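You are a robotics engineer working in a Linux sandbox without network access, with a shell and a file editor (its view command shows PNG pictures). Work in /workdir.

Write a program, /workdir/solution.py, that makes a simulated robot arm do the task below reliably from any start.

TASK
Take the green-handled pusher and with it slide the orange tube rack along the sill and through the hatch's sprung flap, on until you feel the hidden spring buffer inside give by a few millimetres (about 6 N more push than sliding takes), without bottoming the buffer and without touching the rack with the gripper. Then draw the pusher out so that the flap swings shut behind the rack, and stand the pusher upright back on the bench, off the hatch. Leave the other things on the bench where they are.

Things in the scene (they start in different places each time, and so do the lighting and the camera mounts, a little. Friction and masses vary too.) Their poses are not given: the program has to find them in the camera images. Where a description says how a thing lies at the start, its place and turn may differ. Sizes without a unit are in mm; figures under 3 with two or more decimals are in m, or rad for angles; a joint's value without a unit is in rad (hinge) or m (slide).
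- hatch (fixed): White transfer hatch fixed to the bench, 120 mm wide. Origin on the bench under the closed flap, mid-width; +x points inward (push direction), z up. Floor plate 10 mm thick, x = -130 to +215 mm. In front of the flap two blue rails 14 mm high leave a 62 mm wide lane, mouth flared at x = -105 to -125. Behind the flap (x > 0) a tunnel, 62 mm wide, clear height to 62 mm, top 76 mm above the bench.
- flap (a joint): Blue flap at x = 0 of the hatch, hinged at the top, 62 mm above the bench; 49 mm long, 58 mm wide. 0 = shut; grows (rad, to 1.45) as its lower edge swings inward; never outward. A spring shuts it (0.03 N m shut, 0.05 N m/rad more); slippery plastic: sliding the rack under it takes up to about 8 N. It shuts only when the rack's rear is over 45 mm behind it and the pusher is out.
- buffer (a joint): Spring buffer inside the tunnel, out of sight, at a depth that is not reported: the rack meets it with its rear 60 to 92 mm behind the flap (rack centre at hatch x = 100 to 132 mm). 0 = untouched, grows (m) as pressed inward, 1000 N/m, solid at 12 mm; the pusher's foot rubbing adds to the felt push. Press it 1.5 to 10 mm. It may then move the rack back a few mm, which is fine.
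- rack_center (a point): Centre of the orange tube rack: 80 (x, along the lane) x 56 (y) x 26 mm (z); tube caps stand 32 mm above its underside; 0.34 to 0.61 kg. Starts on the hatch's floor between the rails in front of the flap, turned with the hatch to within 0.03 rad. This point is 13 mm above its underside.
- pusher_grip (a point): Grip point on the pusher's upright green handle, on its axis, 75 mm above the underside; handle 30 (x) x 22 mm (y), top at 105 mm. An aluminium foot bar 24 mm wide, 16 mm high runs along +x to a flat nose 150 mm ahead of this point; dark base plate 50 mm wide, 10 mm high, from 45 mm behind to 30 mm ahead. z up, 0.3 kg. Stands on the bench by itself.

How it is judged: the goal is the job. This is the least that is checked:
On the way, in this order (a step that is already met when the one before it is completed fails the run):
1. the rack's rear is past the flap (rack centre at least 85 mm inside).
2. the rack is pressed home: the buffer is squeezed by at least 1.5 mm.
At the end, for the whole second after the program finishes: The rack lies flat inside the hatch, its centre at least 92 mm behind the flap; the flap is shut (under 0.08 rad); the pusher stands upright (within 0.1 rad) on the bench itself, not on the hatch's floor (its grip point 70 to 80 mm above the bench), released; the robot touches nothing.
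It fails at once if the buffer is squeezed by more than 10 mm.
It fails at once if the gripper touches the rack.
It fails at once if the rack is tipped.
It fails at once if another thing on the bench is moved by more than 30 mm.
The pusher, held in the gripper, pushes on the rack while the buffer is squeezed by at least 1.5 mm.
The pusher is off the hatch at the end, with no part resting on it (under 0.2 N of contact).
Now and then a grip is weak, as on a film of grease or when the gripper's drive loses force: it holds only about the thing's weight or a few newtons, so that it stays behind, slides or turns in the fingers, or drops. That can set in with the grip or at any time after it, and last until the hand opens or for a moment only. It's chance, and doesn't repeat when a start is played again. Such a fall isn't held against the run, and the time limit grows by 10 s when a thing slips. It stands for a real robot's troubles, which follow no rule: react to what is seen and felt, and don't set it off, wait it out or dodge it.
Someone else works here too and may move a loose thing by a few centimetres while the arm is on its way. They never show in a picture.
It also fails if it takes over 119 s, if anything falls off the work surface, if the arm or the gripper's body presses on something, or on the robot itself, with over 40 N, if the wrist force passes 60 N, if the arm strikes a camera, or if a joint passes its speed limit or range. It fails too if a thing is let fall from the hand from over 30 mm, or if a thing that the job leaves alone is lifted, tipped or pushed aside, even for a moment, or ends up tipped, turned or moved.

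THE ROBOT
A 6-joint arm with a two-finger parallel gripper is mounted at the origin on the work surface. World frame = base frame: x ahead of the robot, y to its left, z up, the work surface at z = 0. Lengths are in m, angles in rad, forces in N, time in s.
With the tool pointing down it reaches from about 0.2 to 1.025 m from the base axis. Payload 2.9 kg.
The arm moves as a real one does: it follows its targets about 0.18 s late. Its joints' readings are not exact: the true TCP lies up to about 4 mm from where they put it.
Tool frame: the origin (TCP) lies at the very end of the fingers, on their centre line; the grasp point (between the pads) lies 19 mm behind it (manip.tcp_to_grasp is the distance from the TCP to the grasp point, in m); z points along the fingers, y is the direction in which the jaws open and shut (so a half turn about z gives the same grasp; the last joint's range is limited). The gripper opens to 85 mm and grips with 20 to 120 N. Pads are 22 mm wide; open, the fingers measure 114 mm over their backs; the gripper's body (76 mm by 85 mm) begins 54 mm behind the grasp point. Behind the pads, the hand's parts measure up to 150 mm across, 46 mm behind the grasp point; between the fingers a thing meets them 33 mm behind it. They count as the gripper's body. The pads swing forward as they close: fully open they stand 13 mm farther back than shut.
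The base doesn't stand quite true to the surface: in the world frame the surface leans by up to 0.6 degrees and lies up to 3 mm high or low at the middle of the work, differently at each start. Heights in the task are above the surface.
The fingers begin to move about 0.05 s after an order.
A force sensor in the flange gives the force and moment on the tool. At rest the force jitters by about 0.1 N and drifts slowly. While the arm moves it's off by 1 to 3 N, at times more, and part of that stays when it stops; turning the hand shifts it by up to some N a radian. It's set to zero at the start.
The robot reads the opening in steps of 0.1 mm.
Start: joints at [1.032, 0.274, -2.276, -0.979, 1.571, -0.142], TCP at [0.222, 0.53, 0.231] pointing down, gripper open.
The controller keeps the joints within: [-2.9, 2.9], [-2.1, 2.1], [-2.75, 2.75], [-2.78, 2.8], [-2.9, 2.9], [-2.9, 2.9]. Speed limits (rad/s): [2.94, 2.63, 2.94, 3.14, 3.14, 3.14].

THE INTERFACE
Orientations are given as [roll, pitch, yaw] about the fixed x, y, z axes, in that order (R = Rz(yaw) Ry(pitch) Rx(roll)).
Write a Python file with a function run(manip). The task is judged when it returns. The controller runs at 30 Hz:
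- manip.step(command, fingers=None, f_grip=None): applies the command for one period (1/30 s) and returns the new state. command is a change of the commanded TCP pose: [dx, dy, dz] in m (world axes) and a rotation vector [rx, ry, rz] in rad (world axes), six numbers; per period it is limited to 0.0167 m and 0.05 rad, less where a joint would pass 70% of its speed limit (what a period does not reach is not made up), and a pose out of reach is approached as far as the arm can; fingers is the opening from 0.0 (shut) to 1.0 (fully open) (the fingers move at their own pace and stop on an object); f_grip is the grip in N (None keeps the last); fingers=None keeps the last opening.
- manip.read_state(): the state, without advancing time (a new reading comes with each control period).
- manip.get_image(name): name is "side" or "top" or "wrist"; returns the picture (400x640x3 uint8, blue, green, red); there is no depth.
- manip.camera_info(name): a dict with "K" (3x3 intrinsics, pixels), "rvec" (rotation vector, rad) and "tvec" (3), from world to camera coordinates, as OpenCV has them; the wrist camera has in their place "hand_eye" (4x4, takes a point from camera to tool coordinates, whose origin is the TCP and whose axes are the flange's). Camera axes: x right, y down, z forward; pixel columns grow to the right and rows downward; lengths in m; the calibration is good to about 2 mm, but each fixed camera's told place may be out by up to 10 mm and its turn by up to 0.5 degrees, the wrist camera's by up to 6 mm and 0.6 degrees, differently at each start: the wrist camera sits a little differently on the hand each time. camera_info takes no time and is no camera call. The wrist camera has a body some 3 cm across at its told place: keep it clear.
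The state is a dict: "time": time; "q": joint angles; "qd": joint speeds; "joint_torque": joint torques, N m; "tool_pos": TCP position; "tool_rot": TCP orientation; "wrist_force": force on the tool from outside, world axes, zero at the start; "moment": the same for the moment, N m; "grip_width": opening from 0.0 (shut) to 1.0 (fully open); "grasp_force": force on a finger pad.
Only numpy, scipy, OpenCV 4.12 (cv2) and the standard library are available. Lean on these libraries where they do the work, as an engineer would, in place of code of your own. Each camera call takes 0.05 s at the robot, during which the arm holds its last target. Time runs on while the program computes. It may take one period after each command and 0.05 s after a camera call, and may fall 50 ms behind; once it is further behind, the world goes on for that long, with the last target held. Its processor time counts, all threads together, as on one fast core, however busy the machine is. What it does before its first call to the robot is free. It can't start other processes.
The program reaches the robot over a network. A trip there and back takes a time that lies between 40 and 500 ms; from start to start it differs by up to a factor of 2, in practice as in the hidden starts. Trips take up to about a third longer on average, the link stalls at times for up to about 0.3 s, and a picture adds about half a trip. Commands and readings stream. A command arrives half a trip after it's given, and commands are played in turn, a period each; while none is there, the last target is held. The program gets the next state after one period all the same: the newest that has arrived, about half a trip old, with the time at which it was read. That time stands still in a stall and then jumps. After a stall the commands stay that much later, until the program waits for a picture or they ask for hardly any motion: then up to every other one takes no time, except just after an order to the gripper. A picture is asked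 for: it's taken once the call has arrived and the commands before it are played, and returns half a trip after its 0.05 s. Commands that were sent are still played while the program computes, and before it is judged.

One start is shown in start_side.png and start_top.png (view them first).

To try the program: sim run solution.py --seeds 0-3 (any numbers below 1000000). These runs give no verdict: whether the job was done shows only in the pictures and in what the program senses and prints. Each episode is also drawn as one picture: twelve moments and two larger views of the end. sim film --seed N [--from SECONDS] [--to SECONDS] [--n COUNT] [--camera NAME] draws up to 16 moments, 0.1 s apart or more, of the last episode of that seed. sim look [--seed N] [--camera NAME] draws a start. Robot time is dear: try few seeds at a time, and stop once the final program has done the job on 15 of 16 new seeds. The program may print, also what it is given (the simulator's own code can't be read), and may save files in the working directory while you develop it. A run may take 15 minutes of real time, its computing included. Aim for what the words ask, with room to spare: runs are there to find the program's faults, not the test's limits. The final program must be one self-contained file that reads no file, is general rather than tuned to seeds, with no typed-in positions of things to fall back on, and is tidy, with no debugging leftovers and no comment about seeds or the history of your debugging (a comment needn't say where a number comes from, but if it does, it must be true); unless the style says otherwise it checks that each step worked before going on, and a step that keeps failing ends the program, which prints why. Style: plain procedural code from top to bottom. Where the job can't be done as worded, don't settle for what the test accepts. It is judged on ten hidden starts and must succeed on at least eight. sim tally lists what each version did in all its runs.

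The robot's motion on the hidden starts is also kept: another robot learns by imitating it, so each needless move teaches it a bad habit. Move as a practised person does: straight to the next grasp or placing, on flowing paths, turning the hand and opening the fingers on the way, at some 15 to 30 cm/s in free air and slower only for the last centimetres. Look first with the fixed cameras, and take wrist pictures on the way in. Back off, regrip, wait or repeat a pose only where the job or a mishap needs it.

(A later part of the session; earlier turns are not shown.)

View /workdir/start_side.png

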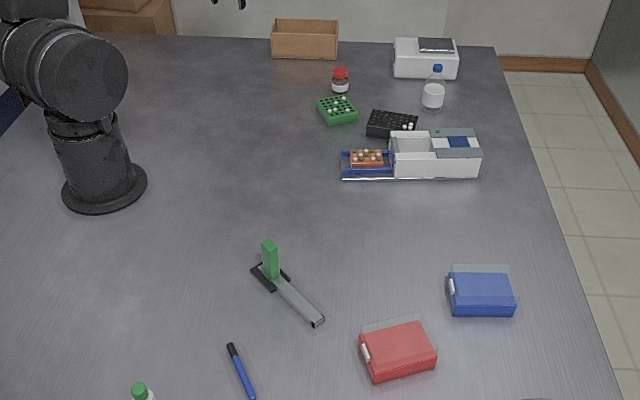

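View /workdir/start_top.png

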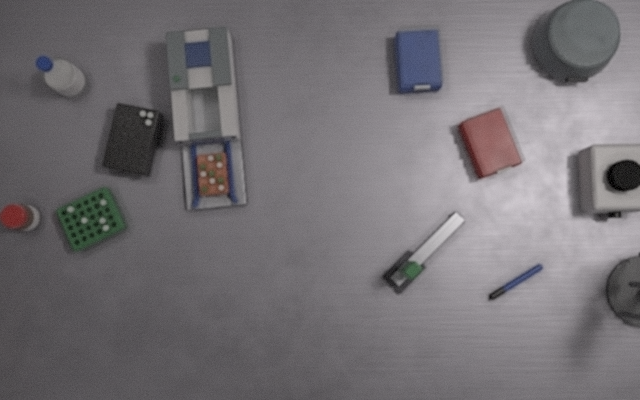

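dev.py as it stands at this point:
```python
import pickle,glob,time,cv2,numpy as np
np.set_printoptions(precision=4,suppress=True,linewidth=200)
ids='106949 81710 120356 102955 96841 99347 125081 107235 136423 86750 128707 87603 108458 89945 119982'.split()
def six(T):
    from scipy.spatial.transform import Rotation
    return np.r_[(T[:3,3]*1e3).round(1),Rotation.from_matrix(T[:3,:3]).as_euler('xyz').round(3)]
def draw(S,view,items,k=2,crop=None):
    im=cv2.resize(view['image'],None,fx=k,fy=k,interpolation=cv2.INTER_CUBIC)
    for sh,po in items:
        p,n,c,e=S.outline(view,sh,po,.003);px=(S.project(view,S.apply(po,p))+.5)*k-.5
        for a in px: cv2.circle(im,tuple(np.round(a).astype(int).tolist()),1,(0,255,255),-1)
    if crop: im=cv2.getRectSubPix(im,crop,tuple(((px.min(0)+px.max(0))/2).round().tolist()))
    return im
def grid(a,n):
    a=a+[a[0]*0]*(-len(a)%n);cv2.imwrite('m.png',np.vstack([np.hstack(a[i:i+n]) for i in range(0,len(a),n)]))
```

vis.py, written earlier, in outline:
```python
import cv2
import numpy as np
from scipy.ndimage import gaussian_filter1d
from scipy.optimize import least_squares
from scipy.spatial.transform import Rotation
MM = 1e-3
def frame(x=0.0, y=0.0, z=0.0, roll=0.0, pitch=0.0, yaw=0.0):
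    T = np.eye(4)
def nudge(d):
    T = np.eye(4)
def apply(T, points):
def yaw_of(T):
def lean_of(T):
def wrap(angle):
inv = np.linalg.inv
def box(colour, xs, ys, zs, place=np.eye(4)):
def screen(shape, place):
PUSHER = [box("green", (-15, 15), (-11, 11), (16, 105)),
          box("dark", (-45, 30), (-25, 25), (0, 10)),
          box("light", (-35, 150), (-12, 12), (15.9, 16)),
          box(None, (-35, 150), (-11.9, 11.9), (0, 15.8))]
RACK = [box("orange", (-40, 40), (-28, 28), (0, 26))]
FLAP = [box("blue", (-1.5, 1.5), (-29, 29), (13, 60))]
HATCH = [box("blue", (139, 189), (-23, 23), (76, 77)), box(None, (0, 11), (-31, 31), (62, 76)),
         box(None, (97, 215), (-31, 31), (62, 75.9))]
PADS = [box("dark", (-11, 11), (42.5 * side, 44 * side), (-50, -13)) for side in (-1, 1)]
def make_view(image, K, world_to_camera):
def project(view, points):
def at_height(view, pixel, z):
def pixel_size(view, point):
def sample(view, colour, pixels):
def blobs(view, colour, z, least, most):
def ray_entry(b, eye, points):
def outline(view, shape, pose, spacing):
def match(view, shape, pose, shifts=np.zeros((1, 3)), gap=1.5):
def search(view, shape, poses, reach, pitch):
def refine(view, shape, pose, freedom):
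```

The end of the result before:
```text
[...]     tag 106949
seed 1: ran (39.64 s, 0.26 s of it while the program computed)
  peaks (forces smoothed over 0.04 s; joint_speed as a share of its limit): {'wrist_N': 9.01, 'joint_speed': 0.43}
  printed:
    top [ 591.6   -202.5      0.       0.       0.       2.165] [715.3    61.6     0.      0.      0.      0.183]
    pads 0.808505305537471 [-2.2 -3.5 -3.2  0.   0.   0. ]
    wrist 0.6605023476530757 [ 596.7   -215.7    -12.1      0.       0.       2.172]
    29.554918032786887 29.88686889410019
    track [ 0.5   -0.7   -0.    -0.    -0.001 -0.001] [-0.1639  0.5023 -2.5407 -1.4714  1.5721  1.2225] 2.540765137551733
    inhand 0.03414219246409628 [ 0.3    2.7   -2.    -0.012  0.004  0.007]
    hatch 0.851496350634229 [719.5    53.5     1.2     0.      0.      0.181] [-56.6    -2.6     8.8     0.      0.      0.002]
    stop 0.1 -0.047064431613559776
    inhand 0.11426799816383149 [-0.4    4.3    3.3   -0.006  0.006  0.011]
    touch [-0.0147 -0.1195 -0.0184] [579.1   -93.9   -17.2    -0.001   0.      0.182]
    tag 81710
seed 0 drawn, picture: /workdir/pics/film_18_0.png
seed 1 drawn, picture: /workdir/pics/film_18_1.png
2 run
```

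```bash
cd /workdir; cat > plot.py <<'E'
import sys
from dev import *
from scipy.spatial.transform import Rotation
def panel(t,ys,name,W=1800,Hh=190):
    im=np.full((Hh,W,3),255,np.uint8);lo=min(np.min(y) for y in ys);hi=max(np.max(y) for y in ys)+1e-6
    X=lambda a:(50+(a-t[0])/(t[-1]-t[0])*(W-60));Y=lambda a:Hh-12-(a-lo)/(hi-lo)*(Hh-24)
    st=10**np.floor(np.log10((hi-lo)/2.5));st*=1 if (hi-lo)/st<9 else 2 if (hi-lo)/st<17 else 5
    for g in np.arange(np.ceil(lo/st),hi/st)*st: cv2.line(im,(50,int(Y(g))),(W,int(Y(g))),(220,)*3);cv2.putText(im,'%.4g'%g,(2,int(Y(g))+4),0,.4,(0,0,0))
    for g in np.arange(np.ceil(t[0]),t[-1]): cv2.line(im,(int(X(g)),0),(int(X(g)),Hh),(220,)*3);cv2.putText(im,'%d'%g,(int(X(g)),Hh-1),0,.4,(0,0,0))
    for y,c in zip(ys,[(0,0,220),(0,150,0),(220,0,0)]): cv2.polylines(im,[np.c_[X(t),Y(y)].astype(np.int32)],False,c,1,cv2.LINE_AA)
    cv2.putText(im,name,(60,14),0,.5,(0,0,0));return im
A=[]
for a in sys.argv[1:]:
    tag,*r=a.split(':');L,V,H=pickle.load(open(f'd/r_{tag}.pkl','rb'))
    if H is None:H=np.eye(4)
    S=[l[3] for l in L if not r or float(r[0])<l[3]['time']<float(r[1])];g=lambda k:np.array([s[k] for s in S]);t=g('time')
    p=(g('tool_pos')-H[:3,3])@H[:3,:3]*1e3
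    A+=[panel(t,[p[:,0]+150,p[:,1],p[:,2]-61],tag+' pos'),panel(t,np.clip(g('wrist_force')@H[:3,:3],-20,20).T,'F',Hh=300),panel(t,np.clip(g('moment')@H[:3,:3],-3,3).T,'M'),panel(t,[g('grip_width')*85,g('grasp_force')],'w, grasp')]
cv2.imwrite('p.png',np.vstack(A))
E
python3 plot.py 106949 81710; python3 -c "
from dev import *
grid([v[1] for t in ('106949','81710') for v in pickle.load(open(f'd/r_{t}.pkl','rb'))[1][1:]],3)"
```

View /workdir/m.png

View /workdir/p.png

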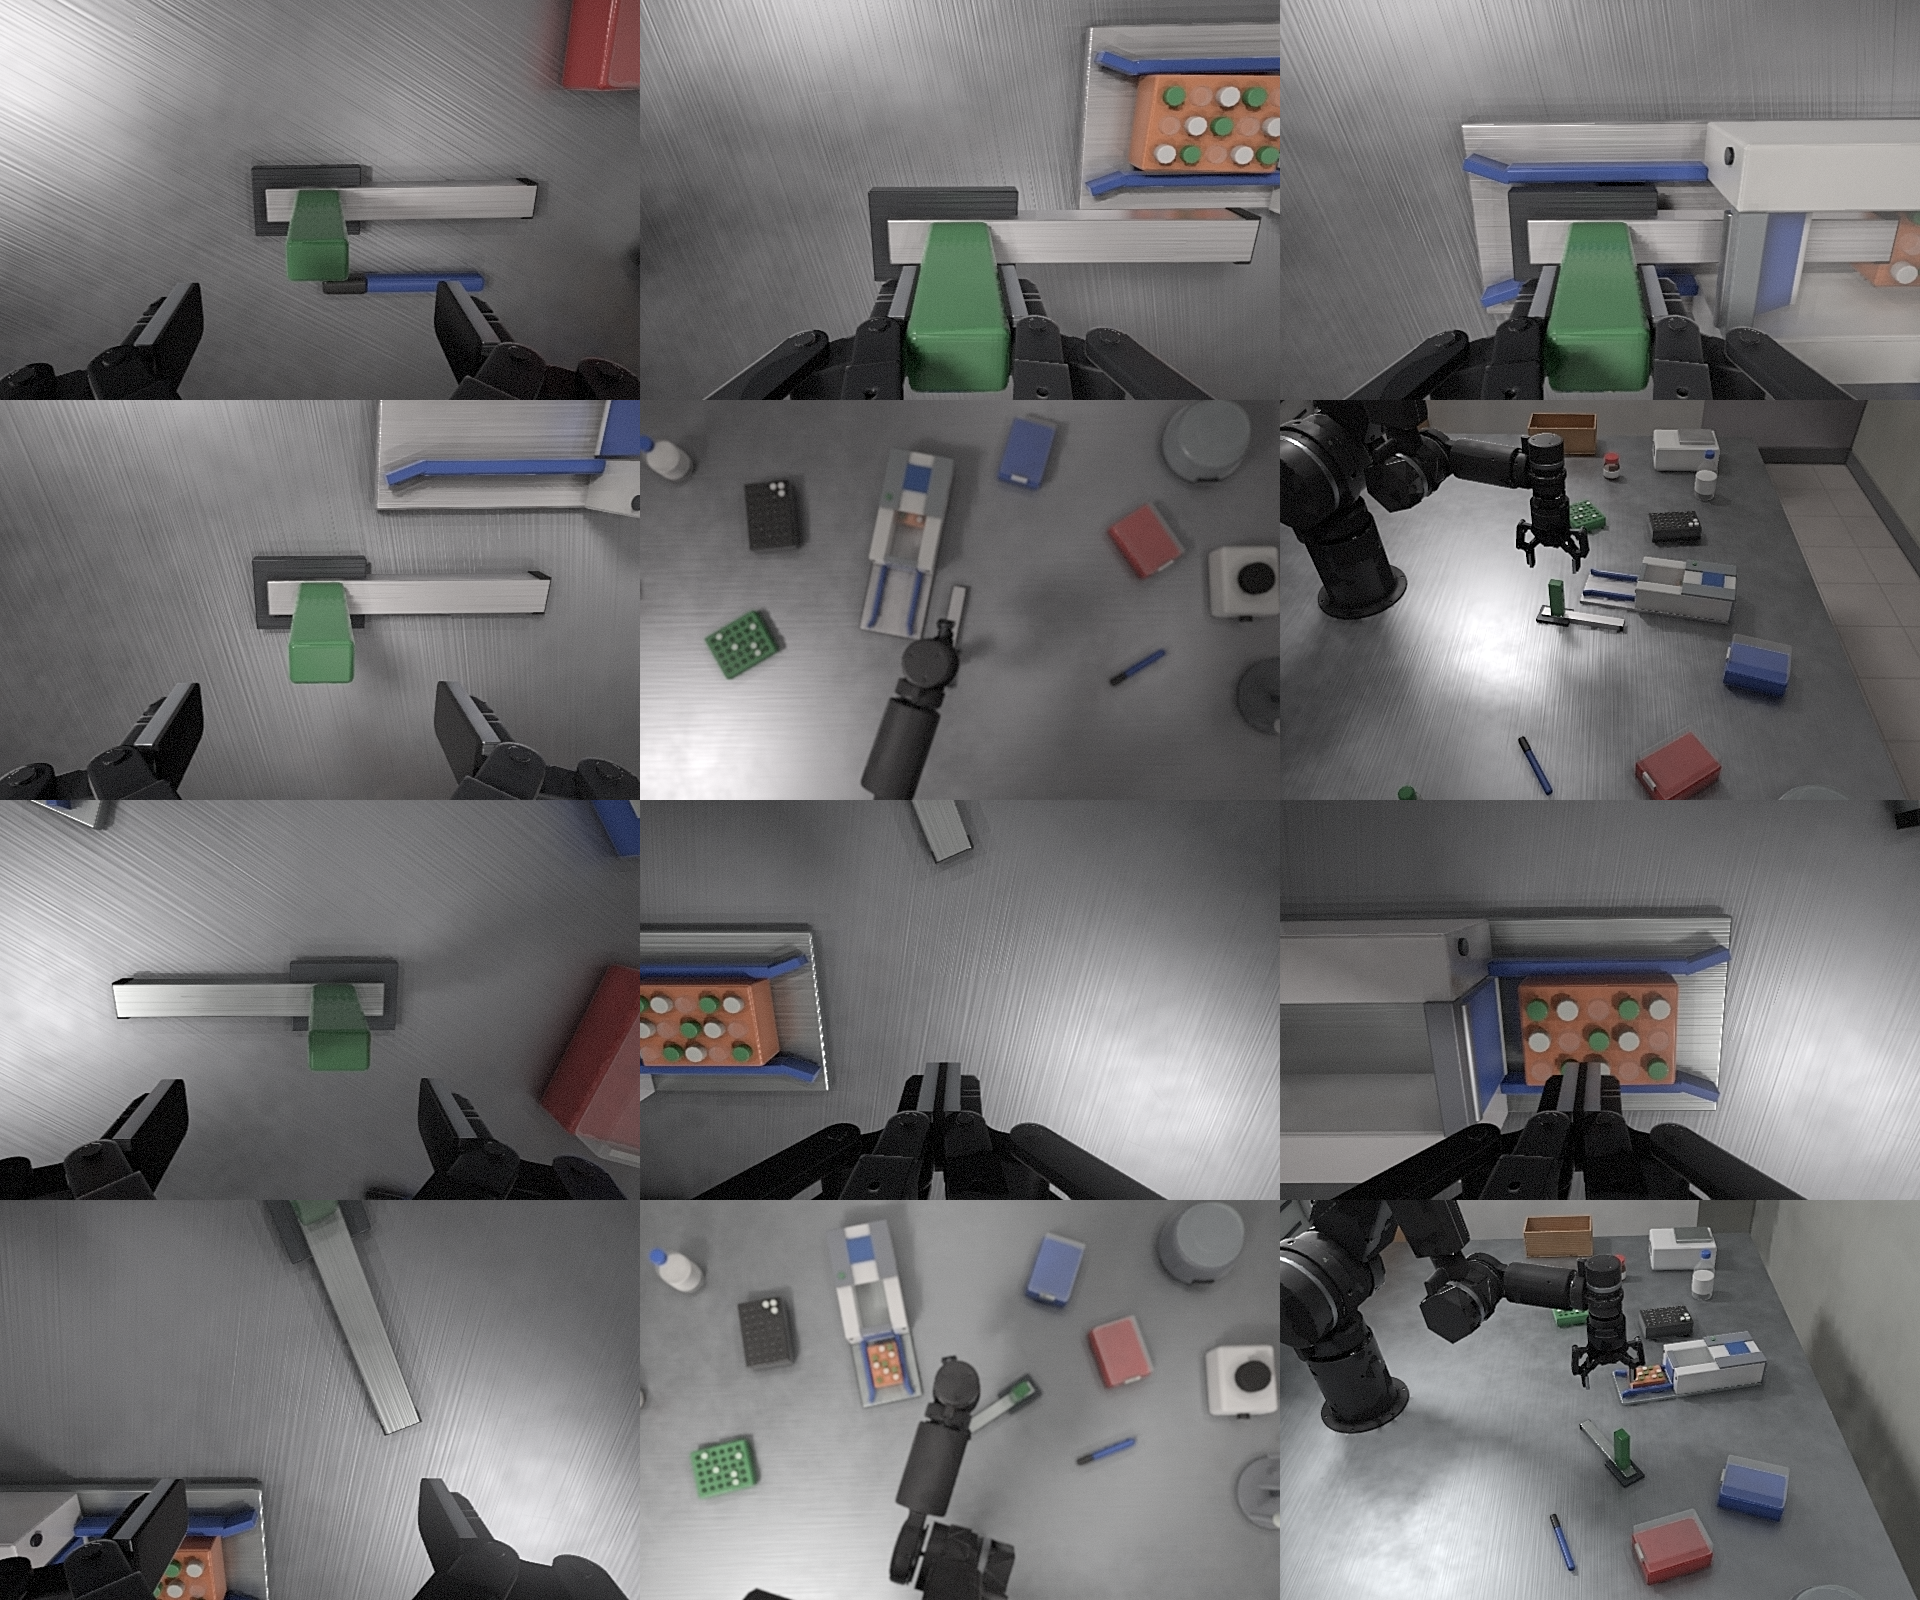

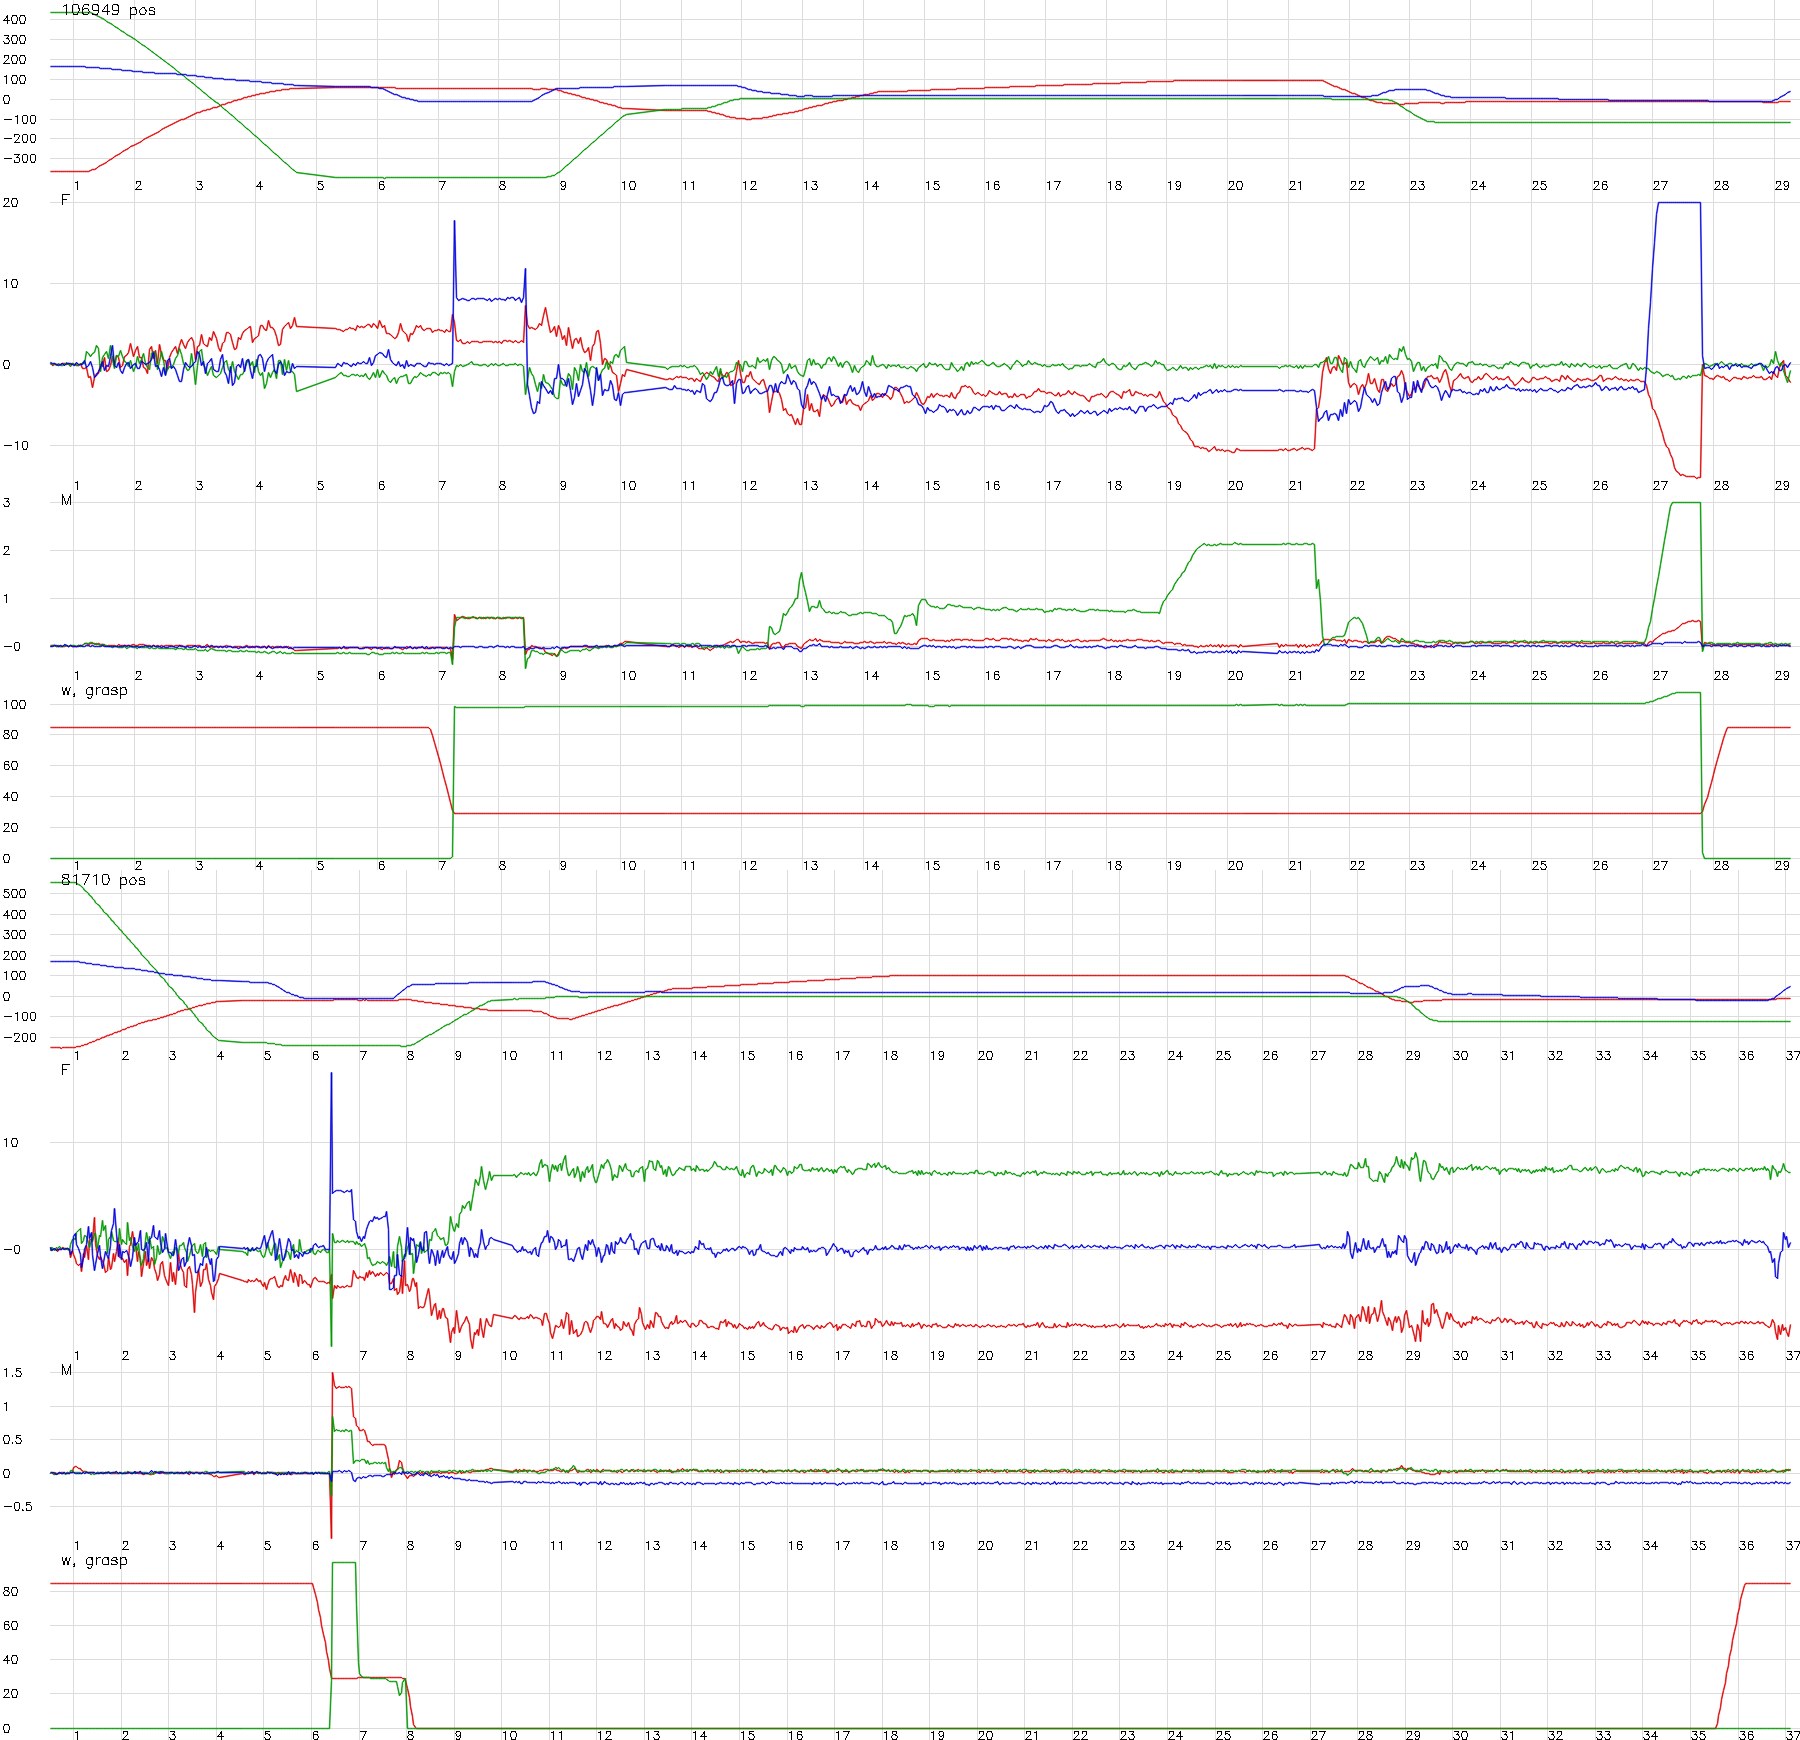

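```bash
cd /workdir; cat > t4.py <<'E'
from dev import *
import vis as S
from vis import *
_,V1=pickle.load(open('d/p1.pkl','rb'));_,V2,_=pickle.load(open('d/r_106949.pkl','rb'))
V=[v for v in V1[:5]]+[v[1:4] for v in V2[1:5]]
K=V[0][2]['K'];he=inv(frame(-.0028,.0026,-.0033))@V[0][2]['hand_eye']
T=[frame(*v[1]['tool_pos'],*v[1]['tool_rot']) for v in V]
W=[make_view(v[0],K,inv(t@he)) for v,t in zip(V,T)]
H=frame(.651,0,0,yaw=-.18);P=frame(.4804,-.3678,-.004,yaw=-1.012);G=frame(z=.061,roll=np.pi,yaw=np.pi/2)
A=[];obs=[]
def meas(v,sh,po):
    p,n,c,e=outline(v,sh,po,.002);px=project(v,apply(po,p));o=np.linspace(-3,3,61);f=px.copy()
    for k in np.unique(e):
        m=e==k;l=px[m][:,None]+o[:,None]*n[m][:,None];s=sample(v,c[m][0],l-.7*n[m][:,None])-sample(v,c[m][0],l+.7*n[m][:,None])
        f[m]+=o[gaussian_filter1d(s,1.5,axis=0).argmax(1),None]*n[m]
    return p,n,c,e,f
for i in (0,1,2,6,7):
    sh=HATCH+(screen(RACK,frame(-.058,0,.01)) if i!=7 else screen([box(None,(-40,40),(-14,14),(58,130))],inv(H)@T[i]@inv(G)))+(screen(PUSHER,inv(H)@T[i]@inv(G)) if i>5 else [])
    s,h=refine(W[i],sh,search(W[i],sh,[H],.01,.001)[1],[.01,.01,.01,0,0,.05]);print(i,'H',s.round(2),six(h));A.append(draw(S,W[i],[(sh,h)],2.5,(640,480)));obs.append((i,0,meas(W[i],sh,h)))
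    if i!=7:
        sh=RACK+screen(HATCH,frame(.058,0,-.01));s,k=refine(W[i],sh,h@frame(-.058,0,.01),[.01,.01,.01,0,0,.05]);print('   K',s.round(2),six(k));obs.append((i,2,meas(W[i],sh,k)))
for i in(3,4,5):
    s,h=refine(W[i],PUSHER,P,[.01,.01,.01,0,0,.05]);print(i,'P',s.round(2),six(h));A.append(draw(S,W[i],[(PUSHER,h)],2,(640,480)));obs.append((i,1,meas(W[i],PUSHER,h)))
for i in(6,7):
    s,h=refine(W[i],PUSHER,T[i]@inv(G),[.01,.01,.01,.03,.03,.05]);print(i,'Q',s.round(2),six(G@inv(T[i])@h));A.append(draw(S,W[i],[(PUSHER,h)],1.6,(640,480)));obs.append((i,3,meas(W[i],PUSHER,h)))
A.append(draw(S,make_view(V[5][0],K,inv(he)),[(PADS,np.eye(4))],1.9,(640,480)))
grid(A,3)
def res(x,rep=False):
    r=[]
    for i,o,(p,n,c,e,f) in obs:
        po=[H,P,H@frame(-.058,0,.01),T[i]@inv(G)][o]@nudge(x[8+6*o:14+6*o])
        q=apply(inv(T[i]@he@nudge(x[:6]))@po,p);u=q[:,:2]/q[:,2:];u=u*(1+x[7]*(u**2).sum(1,keepdims=True))*K[0,0]*(1+x[6])+K[:2,2]
        d=((f-u)*n).sum(1);r.append(d)
        if rep:
            for k in np.unique(e):
                m=e==k
                if m.sum()>1 and i in(1,4,6,7):print(i,o,c[m][0],(p[m].mean(0)*1e3).round(0),m.sum(),'%.2f px %.2f mm'%(np.median(d[m]),np.median(d[m]*q[m,2])/.394))
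    return np.r_[np.concatenate(r),x[:6]/.004,x[8:]/.02]
x=least_squares(res,np.zeros(32),loss='soft_l1',f_scale=.7,x_scale=.01).x;res(x,1)
print(x[:8],x[8:].reshape(4,6),sep='\n')
E
OMP_NUM_THREADS=1 python3 t4.py
```

View /workdir/m.png

```text
0 H 0.8 [646.1    -0.7    -0.6     0.      0.     -0.181]
   K 0.84 [590.3     9.3     5.5     0.      0.     -0.215]
1 H 0.81 [648.6    -0.      4.4     0.      0.     -0.181]
   K 0.66 [591.5   8.7   9.8   0.    0.   -0.2]
2 H 0.8 [645.6    1.7    5.2    0.     0.    -0.18]
   K 0.77 [597.3     7.6     0.1     0.      0.     -0.192]
6 H 0.8 [646.1     2.6     7.7     0.      0.     -0.183]
   K 0.87 [592.     13.8    12.1     0.      0.     -0.196]
7 H 0.73 [648.9    -0.8     1.1     0.      0.     -0.178]
3 P 0.81 [ 479.2   -367.3     -8.1      0.       0.      -1.013]
4 P 0.76 [ 479.7   -367.9     -6.3      0.       0.      -1.013]
5 P 0.76 [ 480.4   -367.7     -5.1      0.       0.      -1.013]
6 Q 0.71 [-2.4   -1.5   -3.1    0.008  0.023 -0.006]
7 Q 0.43 [-2.6   -1.5   -2.9    0.006  0.024 -0.006]
1 0 blue [ -7. -31.  10.] 7 -0.27 px -0.19 mm
1 0 blue [-52. -37.  24.] 52 0.40 px 0.27 mm
1 0 blue [  0. -34.  24.] 2 0.29 px 0.20 mm
1 0 blue [  0. -31.  17.] 7 -0.29 px -0.20 mm
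1 0 blue [-116.  -35.   10.] 10 0.25 px 0.18 mm
1 0 blue [-114.  -41.   24.] 10 -0.45 px -0.30 mm
1 0 blue [-125.  -42.   24.] 3 -4.24 px -2.85 mm
1 0 blue [-126.  -39.   17.] 7 -2.68 px -1.87 mm
1 0 blue [-52.  37.  10.] 52 0.40 px 0.26 mm
1 0 blue [-52.  31.  24.] 52 -0.83 px -0.52 mm
1 0 blue [ 0. 34. 24.] 2 0.42 px 0.26 mm
1 0 blue [ 0. 37. 17.] 7 1.18 px 0.76 mm
1 0 blue [-114.   41.   10.] 10 0.54 px 0.35 mm
1 0 blue [-116.   35.   24.] 10 -0.77 px -0.48 mm
1 0 blue [-125.   42.   24.] 3 -3.18 px -1.94 mm
1 0 blue [-124.   45.   17.] 7 -2.99 px -1.83 mm
1 2 orange [-0. 28.  0.] 40 -0.91 px -0.62 mm
1 2 orange [ -0. -28.  26.] 40 -0.20 px -0.13 mm
1 2 orange [40.  0. 26.] 28 -0.28 px -0.17 mm
1 2 orange [-40.   0.  26.] 28 0.43 px 0.27 mm
1 2 orange [40. 28. 13.] 13 -0.02 px -0.01 mm
1 2 orange [-40.  28.  13.] 13 0.03 px 0.02 mm
6 0 blue [-99. -31.  10.] 6 1.13 px 0.76 mm
6 0 blue [-57. -37.  24.] 47 1.33 px 0.85 mm
6 0 blue [-116.  -35.   10.] 10 1.00 px 0.68 mm
6 0 blue [-114.  -41.   24.] 10 -0.64 px -0.41 mm
6 0 blue [-125.  -42.   10.] 3 -0.95 px -0.65 mm
6 0 blue [-124.  -45.   17.] 7 -0.90 px -0.60 mm
6 0 blue [-65.  37.  24.] 39 2.33 px 1.37 mm
6 0 blue [-59.  31.  10.] 45 -0.16 px -0.10 mm
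6 0 blue [-114.   41.   24.] 10 -2.19 px -1.28 mm
6 0 blue [-116.   35.   10.] 10 -0.68 px -0.43 mm
6 0 blue [-125.   42.   10.] 3 0.77 px 0.47 mm
6 0 blue [-106.   31.   17.] 7 1.40 px 0.85 mm
6 0 blue [-124.   45.   17.] 7 -1.67 px -0.97 mm
6 2 orange [-7. 28. 26.] 33 0.09 px 0.05 mm
6 2 orange [ -1. -28.  26.] 39 0.76 px 0.46 mm
6 2 orange [-40.   0.   0.] 28 0.58 px 0.38 mm
6 2 orange [-40.  28.  13.] 13 1.12 px 0.69 mm
6 2 orange [-40. -28.  13.] 13 -1.11 px -0.71 mm
7 0 blue [-52.  37.  10.] 52 1.90 px 1.05 mm
7 0 blue [-52.  31.  24.] 52 0.84 px 0.44 mm
7 0 blue [ 0. 34. 24.] 2 -0.64 px -0.34 mm
7 0 blue [ 0. 37. 17.] 7 0.39 px 0.21 mm
7 0 blue [-114.   41.   10.] 10 -0.57 px -0.31 mm
7 0 blue [-116.   35.   24.] 10 0.30 px 0.15 mm
7 0 blue [-125.   42.   24.] 3 -1.16 px -0.59 mm
7 0 blue [-124.   45.   17.] 7 -2.46 px -1.27 mm
4 1 green [-0. 11. 16.] 15 -1.00 px -0.67 mm
4 1 green [ -0. -11. 105.] 15 -0.78 px -0.37 mm
4 1 green [ 15.   0. 105.] 11 -1.08 px -0.50 mm
4 1 green [-15.   0. 105.] 11 -0.71 px -0.33 mm
4 1 green [15. 11. 60.] 44 -1.96 px -1.11 mm
4 1 green [-15.  11.  60.] 44 -2.46 px -1.39 mm
4 1 dark [-8. 25.  0.] 37 -0.04 px -0.03 mm
4 1 dark [ -8. -25.  10.] 14 0.29 px 0.21 mm
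4 1 dark [30.  2. 10.] 12 0.68 px 0.46 mm
4 1 dark [-45.   0.  10.] 25 1.11 px 0.77 mm
4 1 dark [30. 25.  5.] 5 -0.44 px -0.31 mm
4 1 dark [-45.  25.   5.] 5 0.35 px 0.25 mm
4 1 light [57. 12. 16.] 92 -0.61 px -0.41 mm
4 1 light [ 75. -12.  16.] 72 -0.32 px -0.22 mm
4 1 light [150.   0.  16.] 12 1.88 px 1.29 mm
4 1 light [-35.   0.  16.] 12 1.80 px 1.23 mm
6 3 green [-0. 11. 16.] 15 -0.60 px -0.31 mm
6 3 green [ -0. -11. 105.] 15 -0.07 px -0.02 mm
6 3 green [ 15.   0. 105.] 11 2.01 px 0.60 mm
6 3 green [-15.   0. 105.] 11 -0.20 px -0.06 mm
6 3 green [15. 11. 60.] 44 -0.86 px -0.42 mm
6 3 green [-15.  11.  60.] 44 -1.21 px -0.49 mm
6 3 dark [-8. 25.  0.] 37 0.16 px 0.08 mm
6 3 dark [-21. -25.  10.] 14 0.80 px 0.44 mm
6 3 dark [30.  2. 10.] 12 2.42 px 1.26 mm
6 3 dark [-45.   0.  10.] 25 -0.14 px -0.08 mm
6 3 dark [30. 25.  5.] 5 1.82 px 0.96 mm
6 3 dark [-45.  25.   5.] 5 -0.74 px -0.39 mm
6 3 light [57. 12. 16.] 92 -0.45 px -0.23 mm
6 3 light [ 74. -12.  16.] 72 -0.54 px -0.29 mm
6 3 light [150.   0.  16.] 12 -0.54 px -0.29 mm
6 3 light [-35.   0.  16.] 12 0.00 px 0.00 mm
7 3 green [-0. 11. 16.] 15 -0.66 px -0.34 mm
7 3 green [ -0. -11. 105.] 15 0.09 px 0.03 mm
7 3 green [ 15.   0. 105.] 11 2.00 px 0.59 mm
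7 3 green [-15.   0. 105.] 11 1.43 px 0.43 mm
7 3 green [15. 11. 60.] 44 -1.27 px -0.60 mm
7 3 green [-15.  11.  60.] 44 -1.11 px -0.45 mm
7 3 dark [-8. 25.  0.] 37 2.93 px 1.57 mm
7 3 dark [-21. -25.  10.] 14 0.85 px 0.47 mm
7 3 dark [30.  2. 10.] 12 -3.05 px -1.60 mm
7 3 dark [-45.   0.  10.] 25 0.23 px 0.13 mm
7 3 dark [30. 25.  5.] 5 1.61 px 0.84 mm
7 3 dark [-45.  25.   5.] 5 -0.03 px -0.01 mm
7 3 light [57. 12. 16.] 92 0.16 px 0.08 mm
7 3 light [ 74. -12.  16.] 72 -0.10 px -0.05 mm
7 3 light [150.   0.  16.] 12 0.16 px 0.08 mm
7 3 light [-35.   0.  16.] 12 0.37 px 0.19 mm
[ 0.0263  0.0394 -0.0078 -0.0006  0.0071  0.008   0.0053  0.0094]
[[ 0.0247 -0.037   0.0195 -0.0038  0.0269 -0.0135]
 [ 0.0272 -0.0368  0.0153  0.0005  0.0039 -0.0096]
 [ 0.0269 -0.0375  0.0172 -0.1242 -0.0055 -0.0311]
 [ 0.0253 -0.0373  0.015   0.0095  0.0142 -0.0124]]
```

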